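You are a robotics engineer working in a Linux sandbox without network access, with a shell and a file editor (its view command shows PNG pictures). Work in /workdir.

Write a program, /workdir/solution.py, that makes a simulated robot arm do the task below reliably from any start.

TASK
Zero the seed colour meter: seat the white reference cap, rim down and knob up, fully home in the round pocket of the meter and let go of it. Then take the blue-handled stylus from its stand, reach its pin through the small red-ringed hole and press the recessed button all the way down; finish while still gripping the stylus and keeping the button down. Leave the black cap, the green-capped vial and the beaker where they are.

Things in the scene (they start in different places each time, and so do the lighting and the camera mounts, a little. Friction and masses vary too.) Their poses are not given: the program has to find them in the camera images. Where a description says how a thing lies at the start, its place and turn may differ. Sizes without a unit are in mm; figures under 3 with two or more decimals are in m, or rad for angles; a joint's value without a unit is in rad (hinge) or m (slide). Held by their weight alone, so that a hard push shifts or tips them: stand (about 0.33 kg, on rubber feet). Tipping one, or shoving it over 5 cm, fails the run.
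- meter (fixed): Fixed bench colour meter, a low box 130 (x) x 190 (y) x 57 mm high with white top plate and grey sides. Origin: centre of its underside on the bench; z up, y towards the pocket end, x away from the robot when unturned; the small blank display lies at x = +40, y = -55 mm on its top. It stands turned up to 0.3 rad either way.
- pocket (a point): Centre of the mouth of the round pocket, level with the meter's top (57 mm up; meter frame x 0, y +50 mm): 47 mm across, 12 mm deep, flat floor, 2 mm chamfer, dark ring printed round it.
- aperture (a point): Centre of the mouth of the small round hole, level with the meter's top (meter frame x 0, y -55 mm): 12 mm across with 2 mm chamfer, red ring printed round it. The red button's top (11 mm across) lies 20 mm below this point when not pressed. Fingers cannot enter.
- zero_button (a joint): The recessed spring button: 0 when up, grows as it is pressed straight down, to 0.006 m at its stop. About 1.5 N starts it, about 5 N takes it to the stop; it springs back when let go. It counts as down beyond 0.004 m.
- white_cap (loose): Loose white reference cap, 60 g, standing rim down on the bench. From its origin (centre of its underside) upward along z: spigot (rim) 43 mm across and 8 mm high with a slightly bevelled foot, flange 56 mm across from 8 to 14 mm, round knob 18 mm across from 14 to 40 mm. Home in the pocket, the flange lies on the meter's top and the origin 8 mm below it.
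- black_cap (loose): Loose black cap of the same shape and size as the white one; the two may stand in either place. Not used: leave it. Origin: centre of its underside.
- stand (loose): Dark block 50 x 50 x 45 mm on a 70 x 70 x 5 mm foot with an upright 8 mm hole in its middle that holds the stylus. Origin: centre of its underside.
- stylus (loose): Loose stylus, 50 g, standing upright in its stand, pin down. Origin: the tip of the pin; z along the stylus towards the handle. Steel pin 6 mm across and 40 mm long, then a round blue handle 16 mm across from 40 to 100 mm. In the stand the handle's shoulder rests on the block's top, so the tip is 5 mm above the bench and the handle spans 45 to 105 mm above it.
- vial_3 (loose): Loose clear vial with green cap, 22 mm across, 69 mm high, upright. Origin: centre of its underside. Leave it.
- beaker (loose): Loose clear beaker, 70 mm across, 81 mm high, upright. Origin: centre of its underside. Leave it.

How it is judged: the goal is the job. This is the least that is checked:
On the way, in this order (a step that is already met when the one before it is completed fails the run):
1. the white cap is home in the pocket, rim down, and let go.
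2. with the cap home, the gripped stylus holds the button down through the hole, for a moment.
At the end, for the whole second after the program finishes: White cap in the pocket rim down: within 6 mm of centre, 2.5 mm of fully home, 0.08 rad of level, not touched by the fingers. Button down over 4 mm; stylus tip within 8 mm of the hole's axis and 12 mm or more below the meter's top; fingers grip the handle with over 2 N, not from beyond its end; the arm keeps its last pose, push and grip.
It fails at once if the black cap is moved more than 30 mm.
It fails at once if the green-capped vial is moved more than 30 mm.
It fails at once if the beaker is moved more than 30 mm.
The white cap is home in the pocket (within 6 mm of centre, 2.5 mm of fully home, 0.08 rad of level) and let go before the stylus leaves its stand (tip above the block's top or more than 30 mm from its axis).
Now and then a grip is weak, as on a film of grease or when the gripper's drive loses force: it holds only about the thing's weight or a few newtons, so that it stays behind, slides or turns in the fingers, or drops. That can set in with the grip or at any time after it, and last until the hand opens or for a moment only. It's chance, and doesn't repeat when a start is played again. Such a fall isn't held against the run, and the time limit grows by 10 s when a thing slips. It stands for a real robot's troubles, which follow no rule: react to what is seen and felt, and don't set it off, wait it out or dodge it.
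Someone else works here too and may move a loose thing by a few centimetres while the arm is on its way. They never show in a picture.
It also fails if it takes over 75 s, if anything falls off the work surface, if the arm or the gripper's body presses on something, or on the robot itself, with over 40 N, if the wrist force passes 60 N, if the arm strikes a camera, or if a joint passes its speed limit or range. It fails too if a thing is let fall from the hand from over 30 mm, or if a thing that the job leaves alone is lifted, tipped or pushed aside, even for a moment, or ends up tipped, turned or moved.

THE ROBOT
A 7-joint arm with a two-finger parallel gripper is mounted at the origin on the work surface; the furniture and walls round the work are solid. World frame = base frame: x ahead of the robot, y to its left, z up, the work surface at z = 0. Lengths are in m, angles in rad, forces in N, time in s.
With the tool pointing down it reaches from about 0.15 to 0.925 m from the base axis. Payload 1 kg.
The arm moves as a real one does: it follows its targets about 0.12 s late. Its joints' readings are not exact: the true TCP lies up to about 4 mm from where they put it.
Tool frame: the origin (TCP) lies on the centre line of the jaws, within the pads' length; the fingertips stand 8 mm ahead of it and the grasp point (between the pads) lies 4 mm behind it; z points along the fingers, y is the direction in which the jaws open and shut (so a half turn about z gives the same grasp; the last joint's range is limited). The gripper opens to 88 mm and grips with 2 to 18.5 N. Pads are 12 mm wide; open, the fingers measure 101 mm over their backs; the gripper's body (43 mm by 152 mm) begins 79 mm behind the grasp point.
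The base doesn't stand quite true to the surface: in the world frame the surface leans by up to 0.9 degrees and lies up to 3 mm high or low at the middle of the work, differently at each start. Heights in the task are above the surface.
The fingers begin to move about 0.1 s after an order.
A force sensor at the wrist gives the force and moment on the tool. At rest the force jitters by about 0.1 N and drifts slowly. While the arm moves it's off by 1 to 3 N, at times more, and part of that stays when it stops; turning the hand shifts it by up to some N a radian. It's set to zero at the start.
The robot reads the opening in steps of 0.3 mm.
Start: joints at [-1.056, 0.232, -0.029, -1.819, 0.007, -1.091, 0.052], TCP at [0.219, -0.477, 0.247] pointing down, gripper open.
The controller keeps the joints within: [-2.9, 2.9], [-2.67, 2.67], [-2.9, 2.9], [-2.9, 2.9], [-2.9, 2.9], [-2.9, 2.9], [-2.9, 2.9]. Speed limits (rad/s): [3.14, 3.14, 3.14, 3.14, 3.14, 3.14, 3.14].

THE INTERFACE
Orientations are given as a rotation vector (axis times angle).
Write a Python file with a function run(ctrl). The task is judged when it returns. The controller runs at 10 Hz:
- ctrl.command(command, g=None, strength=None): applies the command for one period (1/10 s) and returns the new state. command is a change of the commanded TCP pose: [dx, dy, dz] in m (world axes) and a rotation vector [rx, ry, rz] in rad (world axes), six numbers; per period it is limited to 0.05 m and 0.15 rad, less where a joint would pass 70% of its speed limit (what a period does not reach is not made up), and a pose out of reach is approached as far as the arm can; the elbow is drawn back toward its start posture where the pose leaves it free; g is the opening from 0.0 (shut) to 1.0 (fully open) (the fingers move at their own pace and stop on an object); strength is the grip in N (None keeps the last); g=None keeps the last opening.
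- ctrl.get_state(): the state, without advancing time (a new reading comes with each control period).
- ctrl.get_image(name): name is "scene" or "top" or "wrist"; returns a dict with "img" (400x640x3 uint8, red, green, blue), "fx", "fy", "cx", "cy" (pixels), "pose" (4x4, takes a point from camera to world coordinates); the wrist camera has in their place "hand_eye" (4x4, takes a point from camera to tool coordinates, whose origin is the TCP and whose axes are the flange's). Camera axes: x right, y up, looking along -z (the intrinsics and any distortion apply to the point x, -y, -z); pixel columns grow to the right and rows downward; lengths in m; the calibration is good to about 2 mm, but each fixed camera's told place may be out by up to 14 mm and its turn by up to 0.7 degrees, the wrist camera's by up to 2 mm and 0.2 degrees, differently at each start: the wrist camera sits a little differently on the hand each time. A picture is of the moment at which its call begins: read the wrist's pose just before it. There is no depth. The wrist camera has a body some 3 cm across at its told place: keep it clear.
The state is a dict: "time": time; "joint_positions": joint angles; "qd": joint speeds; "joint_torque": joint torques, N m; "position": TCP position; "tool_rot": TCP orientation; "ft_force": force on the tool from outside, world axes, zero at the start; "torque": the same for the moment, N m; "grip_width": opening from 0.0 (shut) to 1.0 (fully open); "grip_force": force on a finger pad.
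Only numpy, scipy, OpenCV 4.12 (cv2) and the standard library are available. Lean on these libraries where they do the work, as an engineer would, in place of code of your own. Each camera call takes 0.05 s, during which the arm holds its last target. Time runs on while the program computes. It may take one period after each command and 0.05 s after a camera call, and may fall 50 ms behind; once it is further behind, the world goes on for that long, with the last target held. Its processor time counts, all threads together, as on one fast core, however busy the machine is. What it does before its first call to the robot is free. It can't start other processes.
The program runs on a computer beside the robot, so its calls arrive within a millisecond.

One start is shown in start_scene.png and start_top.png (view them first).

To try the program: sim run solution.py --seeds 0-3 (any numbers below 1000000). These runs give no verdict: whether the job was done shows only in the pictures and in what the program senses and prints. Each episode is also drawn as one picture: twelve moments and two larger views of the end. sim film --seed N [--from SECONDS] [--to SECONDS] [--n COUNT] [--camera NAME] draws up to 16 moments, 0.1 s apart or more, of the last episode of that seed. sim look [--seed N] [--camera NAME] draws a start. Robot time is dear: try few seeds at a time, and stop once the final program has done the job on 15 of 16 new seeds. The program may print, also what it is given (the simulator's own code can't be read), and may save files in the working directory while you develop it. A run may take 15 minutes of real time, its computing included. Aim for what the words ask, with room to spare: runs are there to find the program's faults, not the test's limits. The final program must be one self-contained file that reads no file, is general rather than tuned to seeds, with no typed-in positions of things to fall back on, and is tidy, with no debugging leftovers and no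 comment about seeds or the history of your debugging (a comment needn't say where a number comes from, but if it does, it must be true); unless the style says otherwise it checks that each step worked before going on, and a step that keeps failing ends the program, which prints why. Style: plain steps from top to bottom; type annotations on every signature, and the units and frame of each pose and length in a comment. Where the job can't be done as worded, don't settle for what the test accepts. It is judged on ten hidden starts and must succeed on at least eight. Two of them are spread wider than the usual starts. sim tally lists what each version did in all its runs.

```bash
cd /workdir; ls -la; sim --help; sim run --help; sim look --help; sim film --help; nproc; python3 -V
```

View /workdir/start_scene.png

View /workdir/start_top.png

```text
total 668
drwxr-xr-x  3 agent agent   4096 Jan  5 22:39 .
drwxr-xr-x 23 root  root    4096 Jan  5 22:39 ..
drwxr-xr-x  2 agent agent   4096 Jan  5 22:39 pics
-rw-r--r--  1 agent agent 281348 Jan  1  1970 start_scene.png
-rw-r--r--  1 agent agent 387489 Jan  1  1970 start_top.png
usage: sim [-h] {run,look,film,tally} ...

positional arguments:
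  {run,look,film,tally}

options:
  -h, --help            show this help message and exit
usage: sim run [-h] [--seeds SEEDS] [--film] program

positional arguments:
  program

options:
  -h, --help     show this help message and exit
  --seeds SEEDS
  --film
usage: sim look [-h] [--seed SEED] [--camera CAMERA]

options:
  -h, --help       show this help message and exit
  --seed SEED
  --camera CAMERA
usage: sim film [-h] [--seed SEED] [--from START] [--to STOP] [--n N]
                [--camera CAMERA]

options:
  -h, --help       show this help message and exit
  --seed SEED
  --from START
  --to STOP
  --n N
  --camera CAMERA
4
Python 3.13.15
```

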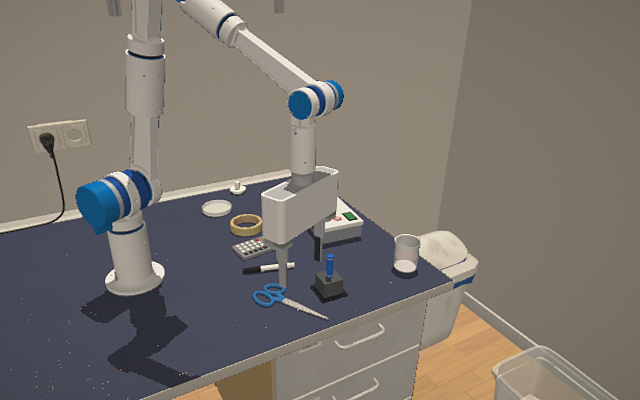

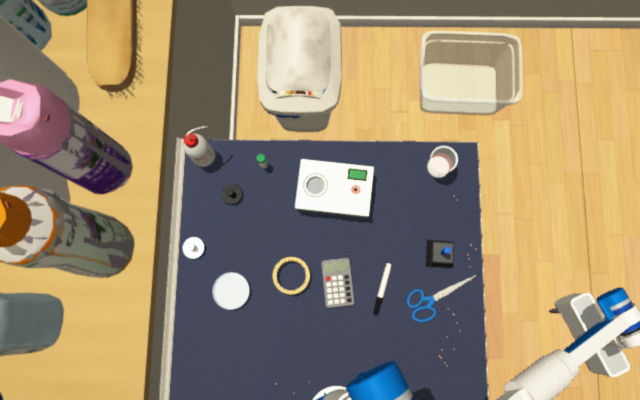

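```bash
cd /workdir; for s in 1 2 3 4 5 6; do sim look --seed $s --camera top; done; sim look --seed 1 --camera wrist; ls pics; sim tally
```

```text
picture: /workdir/pics/look_1.png
picture: /workdir/pics/look_2.png
picture: /workdir/pics/look_3.png
picture: /workdir/pics/look_4.png
picture: /workdir/pics/look_5.png
picture: /workdir/pics/look_6.png
picture: /workdir/pics/look_7.png
look_1.png
look_2.png
look_3.png
look_4.png
look_5.png
look_6.png
look_7.png
no runs yet
```

```bash
cd /workdir; python3 -c "
import cv2,numpy as np
I=[cv2.imread(f'pics/look_{i}.png') for i in range(1,8)]
print([i.shape for i in I])
cv2.imwrite('m.png',np.vstack([np.hstack(I[0:2]),np.hstack(I[2:4]),np.hstack(I[4:6])]))"
```

View /workdir/m.png

View /workdir/pics/look_7.png

```text
[(400, 640, 3), (400, 640, 3), (400, 640, 3), (400, 640, 3), (400, 640, 3), (400, 640, 3), (400, 640, 3)]
```

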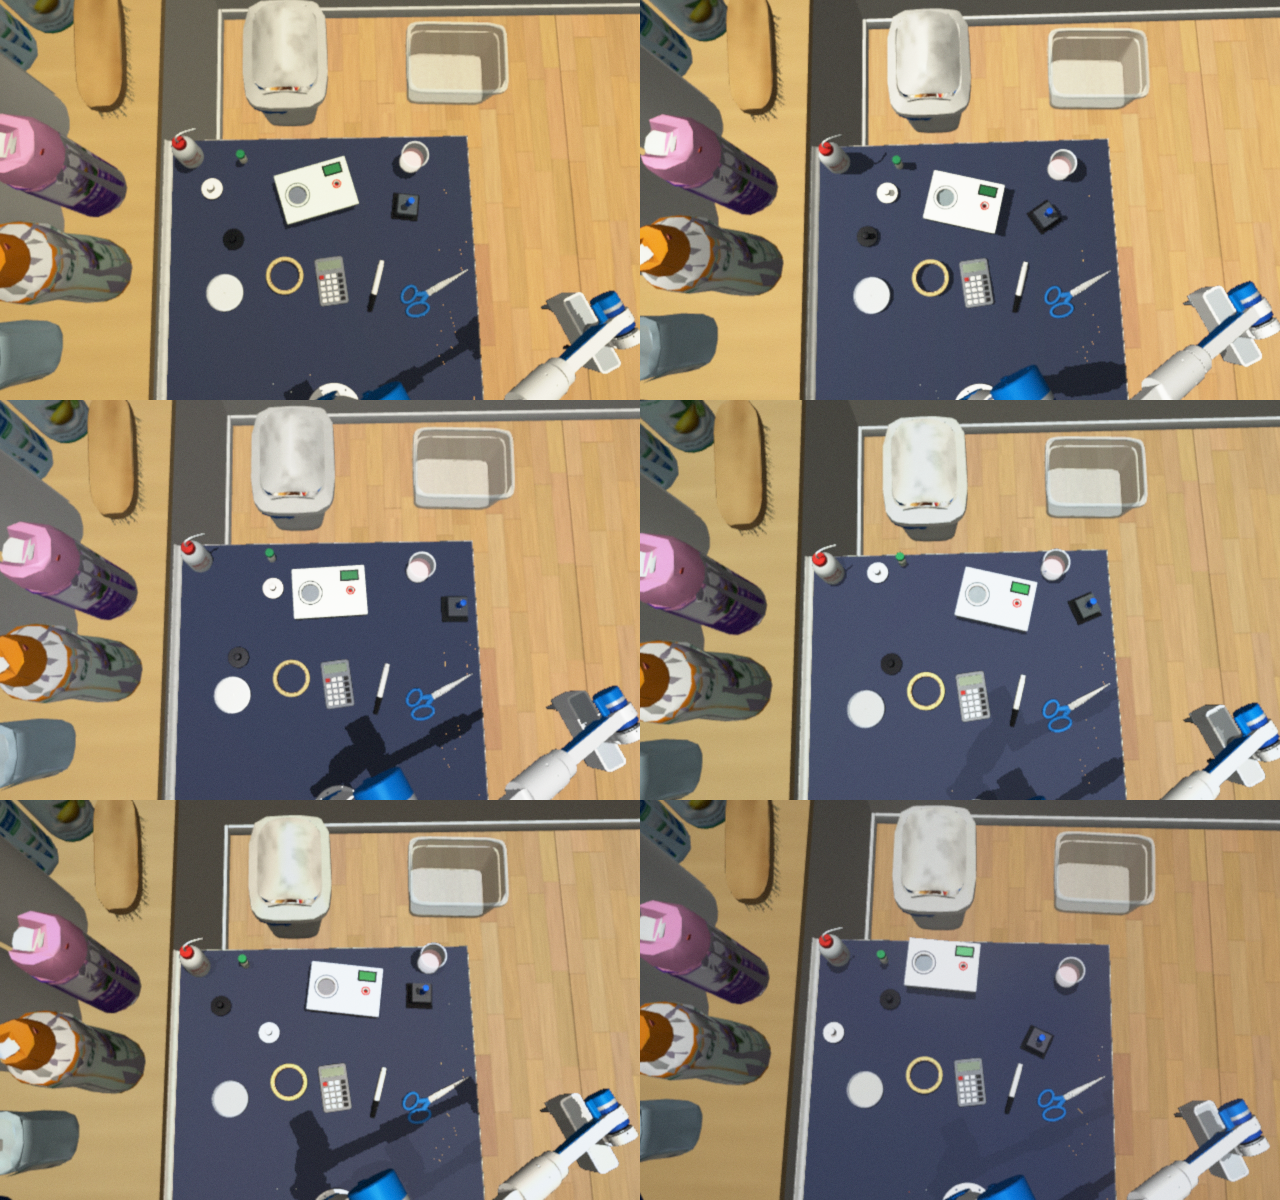

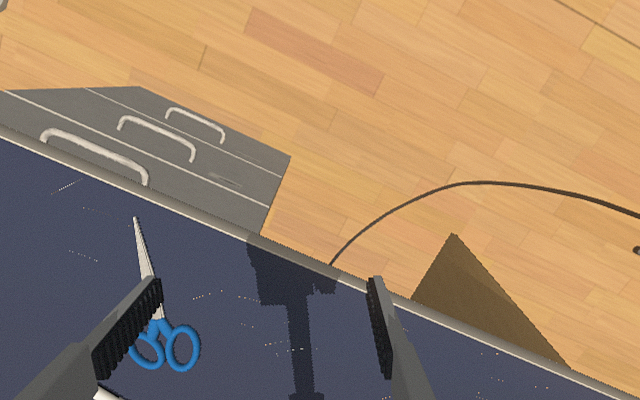

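```bash
cd /workdir; mkdir -p d; cat > p0.py <<'E'
import numpy as np, pickle
def run(ctrl):
    np.set_printoptions(precision=4,suppress=True)
    s=ctrl.get_state(); print(s)
    o={}
    for n in ("scene","top","wrist"):
        im=ctrl.get_image(n); o[n]=im
        print(n,{k:v for k,v in im.items() if k!='img'})
E
sim run p0.py --seeds 1
```

```text
seed 1: ran (1.45 s)
  peaks (forces smoothed over 0.04 s; joint_speed as a share of its limit): {'wrist_N': 0.01, 'joint_speed': 0.0}
  printed:
    {'time': 0.0, 'joint_positions': array([-1.0565,  0.2322, -0.0286, -1.8203,  0.0076, -1.091 ,  0.0521]), 'qd': array([-0.0011, -0.    ,  0.0016,  0.0012,  0.0009,  0.0009,  0.0009]), 'joint_torque': array([  0.0892, -10.7557,  -0.2581,   5.8757,  -0.1894,   0.036 ,
             0.0271]), 'position': array([ 0.2191, -0.4766,  0.2458]), 'tool_rot': array([-2.6441,  1.6948,  0.0024]), 'ft_force': array([0., 0., 0.]), 'torque': array([ 0.0049, -0.0112,  0.0033]), 'grip_force': 0.0, 'grip_width': 1.0014185201997277}
    scene {'fx': 462.1536061519042, 'fy': 462.1536061519042, 'cx': 322.80912154616783, 'cy': 205.69284712749828, 'pose': array([[ 0.8622,  0.2351, -0.4487, -0.0674],
           [-0.5064,  0.3761, -0.776 , -1.0525],
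           [-0.0137,  0.8962,  0.4434,  0.6806],
           [ 0.    ,  0.    ,  0.    ,  1.    ]])}
    top {'fx': 545.1520333250647, 'fy': 545.1520333250647, 'cx': 325.1804271517327, 'cy': 203.95680111476548, 'pose': array([[-0.0188,  0.9891, -0.1463,  0.305 ],
           [-0.9998, -0.0188,  0.0016,  0.0317],
           [-0.0011,  0.1463,  0.9892,  1.434 ],
           [ 0.    ,  0.    ,  0.    ,  1.    ]])}
    wrist {'fx': 382.6742433263636, 'fy': 382.6742433263636, 'cx': 320.7468121683892, 'cy': 205.88624206595316, 'hand_eye': array([[-0.0006,  0.9488,  0.3159,  0.0847],
           [ 1.    ,  0.0004,  0.0005,  0.024 ],
           [ 0.0003,  0.3159, -0.9488, -0.14  ],
           [ 0.    ,  0.    ,  0.    ,  1.    ]])}
1 run
```

```bash
cd /workdir; mkdir -p tops; for s in $(seq 10 49); do f=$(sim look --seed $s --camera top | awk '{print $2}'); mv $f tops/$s.png; done; python3 -c "
import cv2,numpy as np
I=[cv2.imread(f'tops/{i}.png')[110:330,150:510].copy() for i in range(10,50)]
for k,i in enumerate(I): cv2.putText(i,str(k+10),(5,20),0,.6,(0,255,255),2)
cv2.imwrite('m.png',np.vstack([np.hstack(I[k:k+5]) for k in range(0,40,5)]))"
```

View /workdir/m.png

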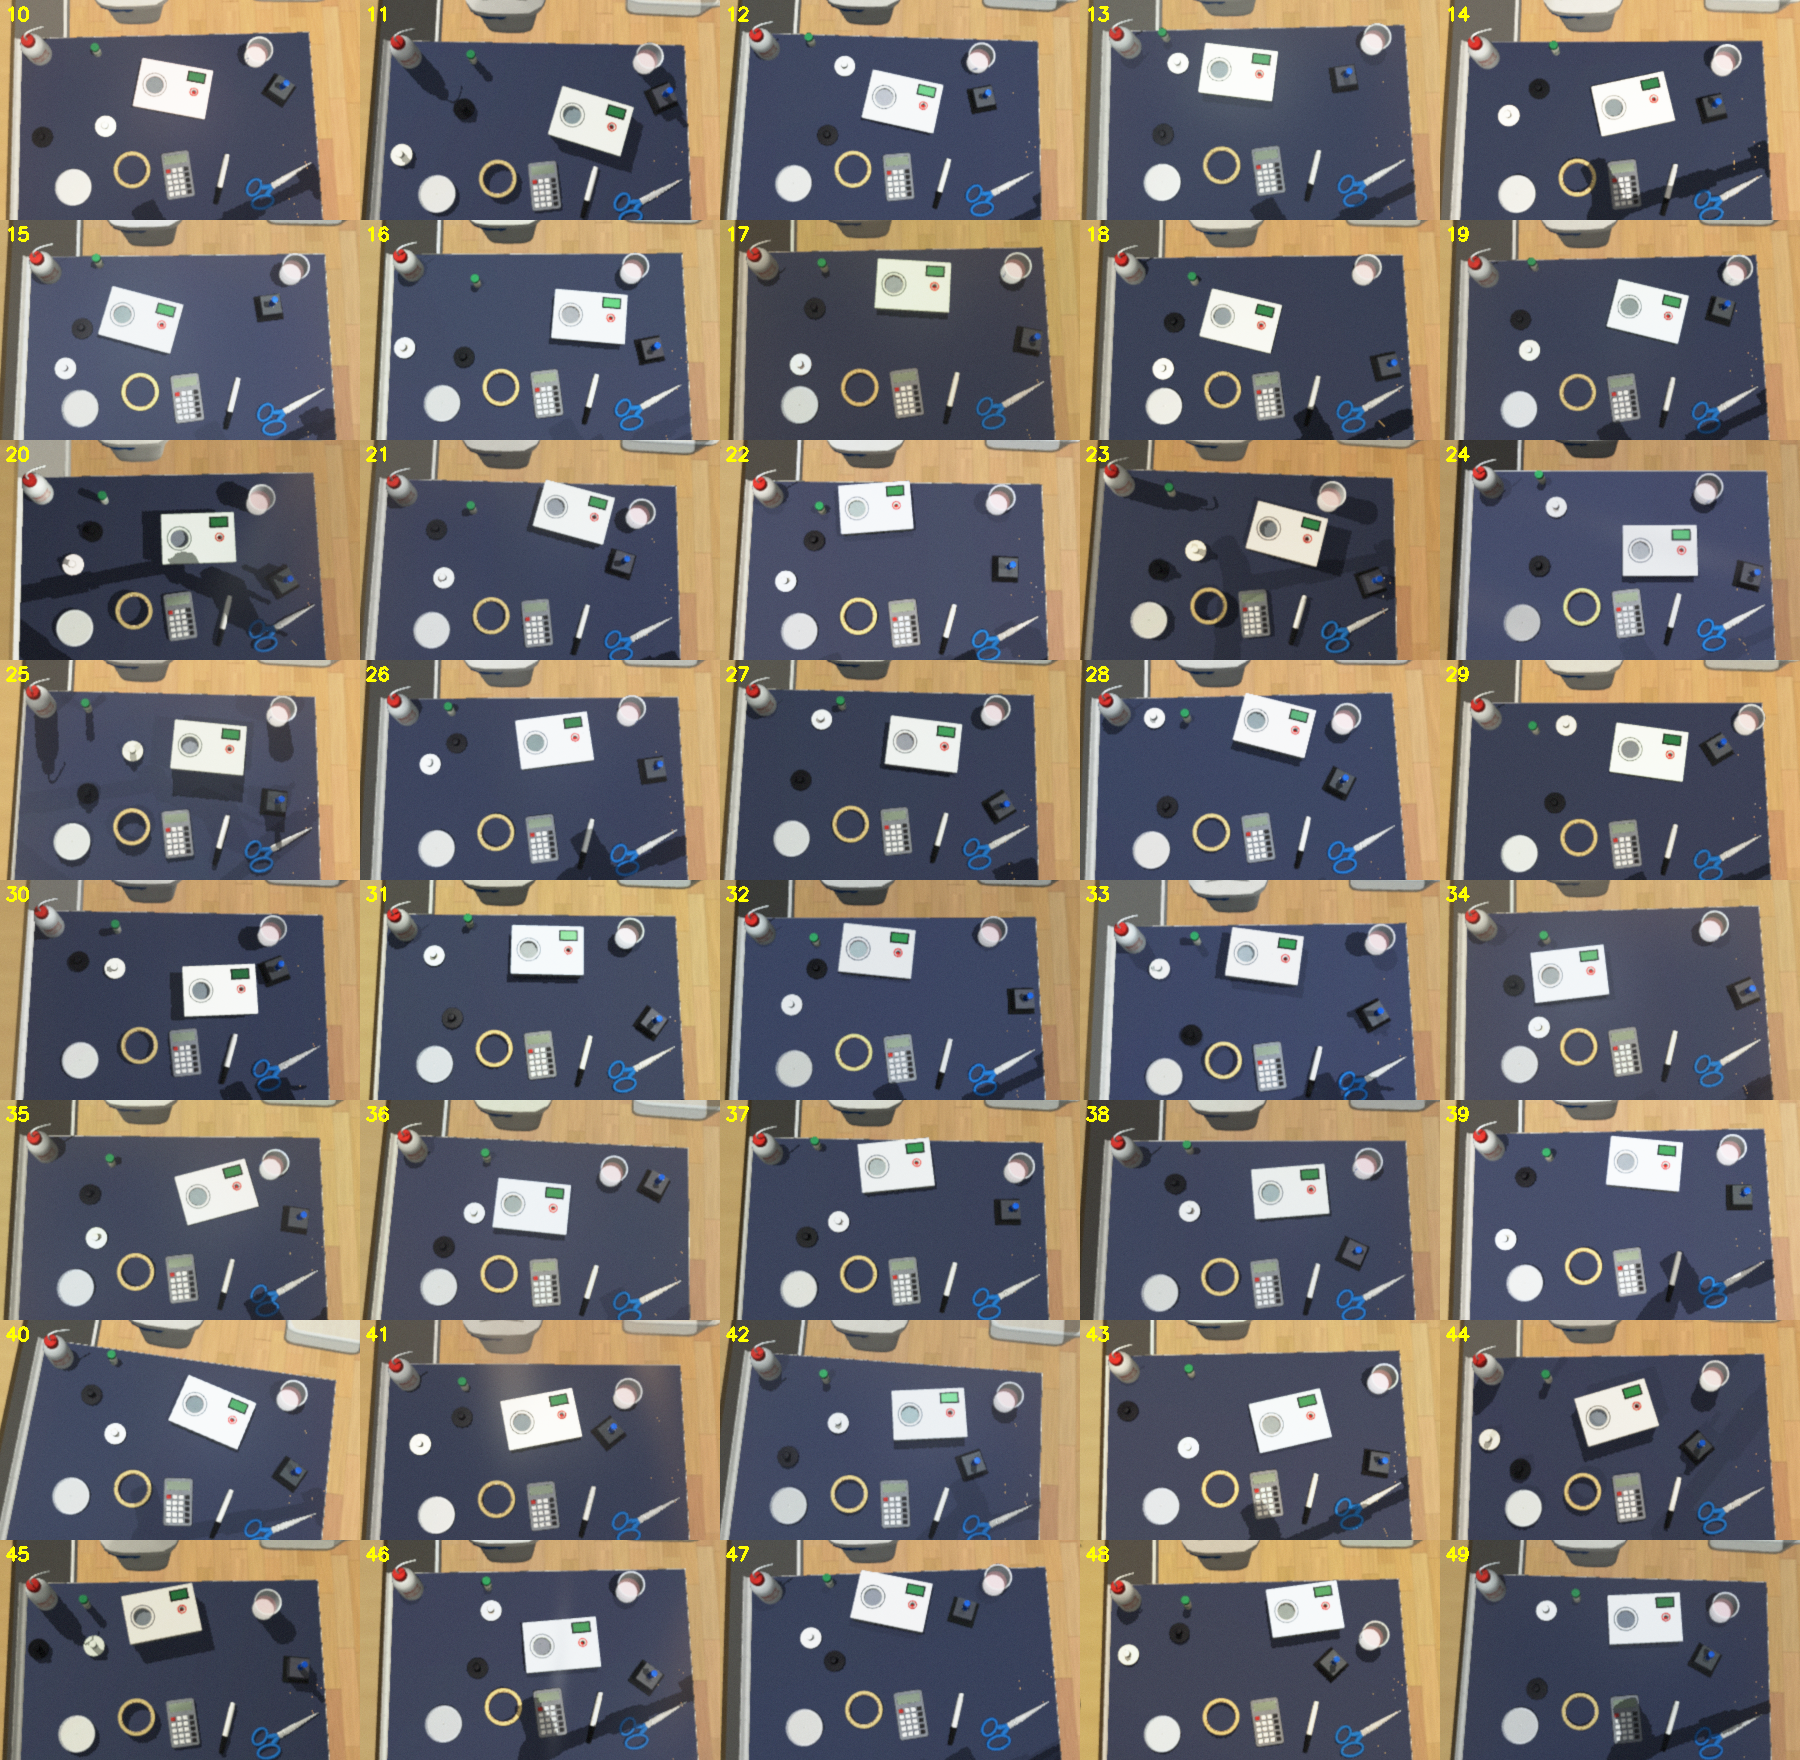

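```bash
cd /workdir; cat > base.py <<'E'
from dataclasses import dataclass
from typing import Any
import cv2, numpy as np
from scipy.spatial.transform import Rotation
Array=np.ndarray
@dataclass
class View:
    img: Array
    focal: Array
    centre: Array
    pose: Array
    def project(self, points):
        c=(points-self.pose[:3,3])@self.pose[:3,:3]
        return self.centre+self.focal*c[...,:2]*[1,-1]/-c[...,2:]
    def on_plane(self,pixels,z):
        n=(np.asarray(pixels,float)-self.centre)/self.focal*[1,-1]
        r=np.concatenate([n,-np.ones_like(n[...,:1])],-1)@self.pose[:3,:3].T
        return self.pose[:3,3]+r*(z-self.pose[2,3])/r[...,2:]
def sample(img,px):
    return cv2.remap(img,px.astype(np.float32),None,cv2.INTER_LINEAR)
def grid(c,half,step):
    x=np.arange(-half[0],half[0]+1e-9,step);y=np.arange(-half[1],half[1]+1e-9,step)
    X,Y=np.meshgrid(x,y,indexing='ij')
    return np.stack([X,Y,0*X],-1)+c
def whiteness(img): return img.min(2).astype(np.float32)
def blueness(img):
    f=img.astype(np.float32); return (f[...,2]-f[...,0])/(f[...,2]+f[...,0]+40)
def ring(r0,r1,step):
    r=np.linalg.norm(grid(np.zeros(3),[round(r1/step)*step]*2,step),axis=2)
    return ((r>=r0)&(r<=r1)).astype(np.float32)
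def spot(a,inner,outer,step):
    ki,ko=ring(*inner,step),ring(*outer,step)
    ki/=ki.sum();ko/=ko.sum()
    mi=cv2.filter2D(a,-1,ki);mo=cv2.filter2D(a,-1,ko)
    so=np.sqrt(np.maximum(cv2.filter2D(a*a,-1,ko)-mo*mo,0))
    return mi-mo-so
STEP=.002
def area(z): return grid(np.array([.47,0,z]),[.3,.45],STEP)
def best(s,g):
    i=np.unravel_index(s.argmax(),s.shape); p=g[i]
    return p,s[i],s[np.linalg.norm(g-p,axis=2)>.04].max()
def top_cap(v):
    g=area(.014); return best(spot(sample(whiteness(v.img),v.project(g)),(.012,.025),(.031,.037),STEP),g)
def top_stylus(v):
    g=area(.09); return best(spot(sample(np.clip(blueness(v.img)-.3,0,.2),v.project(g)),(0,.007),(.022,.034),STEP),g)
def top_meter(v):
    g=area(.057); a=sample(whiteness(v.img),v.project(g)); t=grid(np.zeros(3),[.1,.12],STEP); out=[]
    for yaw in np.arange(-.5,.51,.1):
        q=np.abs(t@Rotation.from_euler('z',yaw).as_matrix())
        d=np.maximum(q[...,0]-.065,q[...,1]-.095)
        i,o=d<0,(d>0)&(d<.012)
        s=cv2.filter2D(a,-1,(i/i.sum()-o/o.sum()).astype(np.float32))
        out.append((*best(s,g),yaw))
    return max(out,key=lambda r:r[1])
E
cat > t1.py <<'E'
from base import *
import time
P=np.array([[-0.0188,0.9891,-0.1463,0.305],[-0.9998,-0.0188,0.0016,0.0317],[-0.0011,0.1463,0.9892,1.434],[0,0,0,1]])
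np.set_printoptions(precision=3,suppress=True)
for s in range(10,50):
    v=View(cv2.imread(f'tops/{s}.png')[...,::-1].copy(),np.array([545.15]*2),np.array([325.18,203.96]),P)
    t=time.time();r=[top_cap(v),top_stylus(v),top_meter(v)]
    print(s,*[f'{x[0][:2]} {np.array(x[1:])} |' for x in r],round(time.time()-t,2))
E
python3 t1.py
```

```text
10 [0.434 0.214] [168.636  86.168] | [ 0.528 -0.248] [0.18  0.099] | [0.524 0.036] [137.976  88.896  -0.2  ] | 0.18
11 [0.364 0.38 ] [155.885  86.719] | [ 0.508 -0.306] [0.191 0.082] | [ 0.438 -0.11 ] [145.619  95.337  -0.3  ] | 0.15
12 [0.594 0.164] [175.207  97.907] | [ 0.504 -0.2  ] [0.182 0.083] | [0.492 0.012] [153.21   92.901  -0.2  ] | 0.15
13 [0.604 0.234] [166.491  90.162] | [ 0.558 -0.206] [0.185 0.087] | [0.568 0.072] [131.146  82.915  -0.1  ] | 0.15
14 [0.464 0.31 ] [176.747  86.17 ] | [ 0.482 -0.226] [0.193 0.087] | [ 0.484 -0.014] [150.499  99.694   0.2  ] | 0.15
15 [0.378 0.318] [153.581  93.3  ] | [ 0.536 -0.218] [0.167 0.088] | [0.498 0.118] [130.206  87.368  -0.3  ] | 0.15
16 [0.434 0.372] [161.62  100.783] | [ 0.42 -0.27] [0.19  0.085] | [ 0.502 -0.108] [155.222 101.145  -0.1  ] | 0.15
17 [0.388 0.278] [161.788  91.311] | [ 0.442 -0.32 ] [0.165 0.093] | [ 0.584 -0.016] [120.135  82.448  -0.1  ] | 0.15
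18 [0.376 0.272] [180.461  91.632] | [ 0.378 -0.308] [0.192 0.09 ] | [0.494 0.068] [144.991  94.592  -0.3  ] | 0.15
19 [0.424 0.256] [169.6   104.942] | [ 0.526 -0.25 ] [0.18 0.09] | [ 0.516 -0.054] [147.693  94.385  -0.3  ] | 0.14
20 [0.44  0.298] [170.825  59.661] | [ 0.388 -0.25 ] [0.147 0.078] | [ 0.498 -0.028] [141.121  90.726  -0.   ] | 0.14
21 [0.406 0.27 ] [164.814 103.487] | [ 0.438 -0.196] [0.186 0.084] | [ 0.566 -0.07 ] [140.755  84.977  -0.3  ] | 0.14
22 [0.398 0.318] [165.972  94.091] | [ 0.424 -0.258] [0.183 0.087] | [0.58 0.08] [130.843  84.094   0.1  ] | 0.16
23 [0.476 0.188] [145.194  62.497] | [ 0.388 -0.274] [0.182 0.089] | [ 0.51 -0.05] [136.096  84.924  -0.3  ] | 0.14
24 [0.592 0.186] [151.3    96.253] | [ 0.402 -0.318] [0.164 0.081] | [ 0.466 -0.082] [136.627  92.825  -0.   ] | 0.15
25 [0.526 0.142] [140.809  84.53 ] | [ 0.388 -0.23 ] [0.176 0.083] | [ 0.526 -0.056] [131.771  87.206  -0.1  ] | 0.14
26 [0.494 0.308] [176.346  93.194] | [ 0.474 -0.278] [0.183 0.092] | [ 0.544 -0.018] [144.918  95.07    0.1  ] | 0.15
27 [0.612 0.224] [172.495 103.935] | [ 0.376 -0.242] [0.193 0.087] | [ 0.534 -0.044] [152.527  99.464  -0.1  ] | 0.17
28 [0.618 0.296] [176.143  98.062] | [ 0.442 -0.192] [0.188 0.079] | [ 0.584 -0.02 ] [146.887  92.921  -0.3  ] | 0.17
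29 [0.596 0.158] [163.79   97.372] | [ 0.532 -0.242] [0.181 0.088] | [ 0.514 -0.056] [145.301  96.162  -0.2  ] | 0.16
30 [0.534 0.19 ] [167.385  98.099] | [ 0.526 -0.234] [0.194 0.086] | [ 0.466 -0.082] [160.439  99.16   -0.   ] | 0.16
31 [0.57  0.298] [171.733 106.564] | [ 0.386 -0.272] [0.177 0.083] | [ 0.572 -0.002] [160.129 102.371  -0.   ] | 0.16
32 [0.44  0.302] [161.943  96.776] | [ 0.444 -0.302] [0.193 0.082] | [0.572 0.076] [137.928  94.592  -0.1  ] | 0.16
33 [0.534 0.282] [167.795  93.033] | [ 0.406 -0.276] [0.192 0.081] | [0.556 0.006] [145.424  88.002  -0.2  ] | 0.16
34 [0.38 0.23] [154.902  94.186] | [ 0.462 -0.31 ] [0.161 0.091] | [0.514 0.146] [136.103  91.25    0.1  ] | 0.16
35 [0.404 0.238] [164.636  93.003] | [ 0.448 -0.286] [0.173 0.122] | [ 0.514 -0.074] [126.242  84.606   0.2  ] | 0.16
36 [0.47  0.192] [157.949  96.04 ] | [ 0.542 -0.288] [0.171 0.092] | [0.478 0.04 ] [138.068  85.843  -0.1  ] | 0.16
37 [0.446 0.18 ] [170.859  94.436] | [ 0.468 -0.268] [0.194 0.085] | [0.586 0.028] [139.358  90.949   0.1  ] | 0.15
38 [0.474 0.204] [162.189  87.037] | [ 0.362 -0.22 ] [0.191 0.084] | [ 0.516 -0.058] [132.026  90.819   0.1  ] | 0.17
39 [0.402 0.318] [170.544  87.089] | [ 0.506 -0.298] [0.185 0.087] | [ 0.588 -0.046] [145.761  93.452  -0.1  ] | 0.16
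40 [0.468 0.188] [172.273  95.837] | [ 0.358 -0.268] [0.187 0.085] | [ 0.514 -0.064] [141.993  91.077  -0.4  ] | 0.16
41 [0.442 0.332] [181.306  93.443] | [ 0.47  -0.164] [0.18  0.091] | [0.498 0.016] [134.1    90.933   0.2  ] | 0.16
42 [0.496 0.18 ] [159.991  91.168] | [ 0.384 -0.168] [0.179 0.087] | [ 0.508 -0.056] [139.464  91.097  -0.   ] | 0.16
43 [0.43  0.206] [168.674 103.536] | [ 0.384 -0.286] [0.18  0.091] | [ 0.492 -0.058] [148.816  95.983   0.2  ] | 0.16
44 [0.456 0.36 ] [145.909  88.922] | [ 0.428 -0.184] [0.183 0.086] | [0.514 0.028] [145.048  93.013   0.3  ] | 0.16
45 [0.488 0.244] [126.614  75.333] | [ 0.422 -0.288] [0.186 0.086] | [0.564 0.066] [125.476  83.985   0.2  ] | 0.16
46 [0.582 0.146] [169.983 100.137] | [ 0.4  -0.26] [0.182 0.091] | [ 0.482 -0.036] [140.518  92.      0.1  ] | 0.16
47 [0.51  0.252] [176.997  94.329] | [ 0.58  -0.152] [0.192 0.078] | [0.596 0.038] [140.646  88.539  -0.2  ] | 0.16
48 [0.468 0.364] [159.775 101.863] | [ 0.438 -0.17 ] [0.17  0.092] | [ 0.572 -0.098] [149.376  96.456   0.1  ] | 0.15
49 [0.582 0.212] [168.396  95.161] | [ 0.45  -0.206] [0.193 0.093] | [ 0.55  -0.046] [138.815  90.627  -0.   ] | 0.15
```

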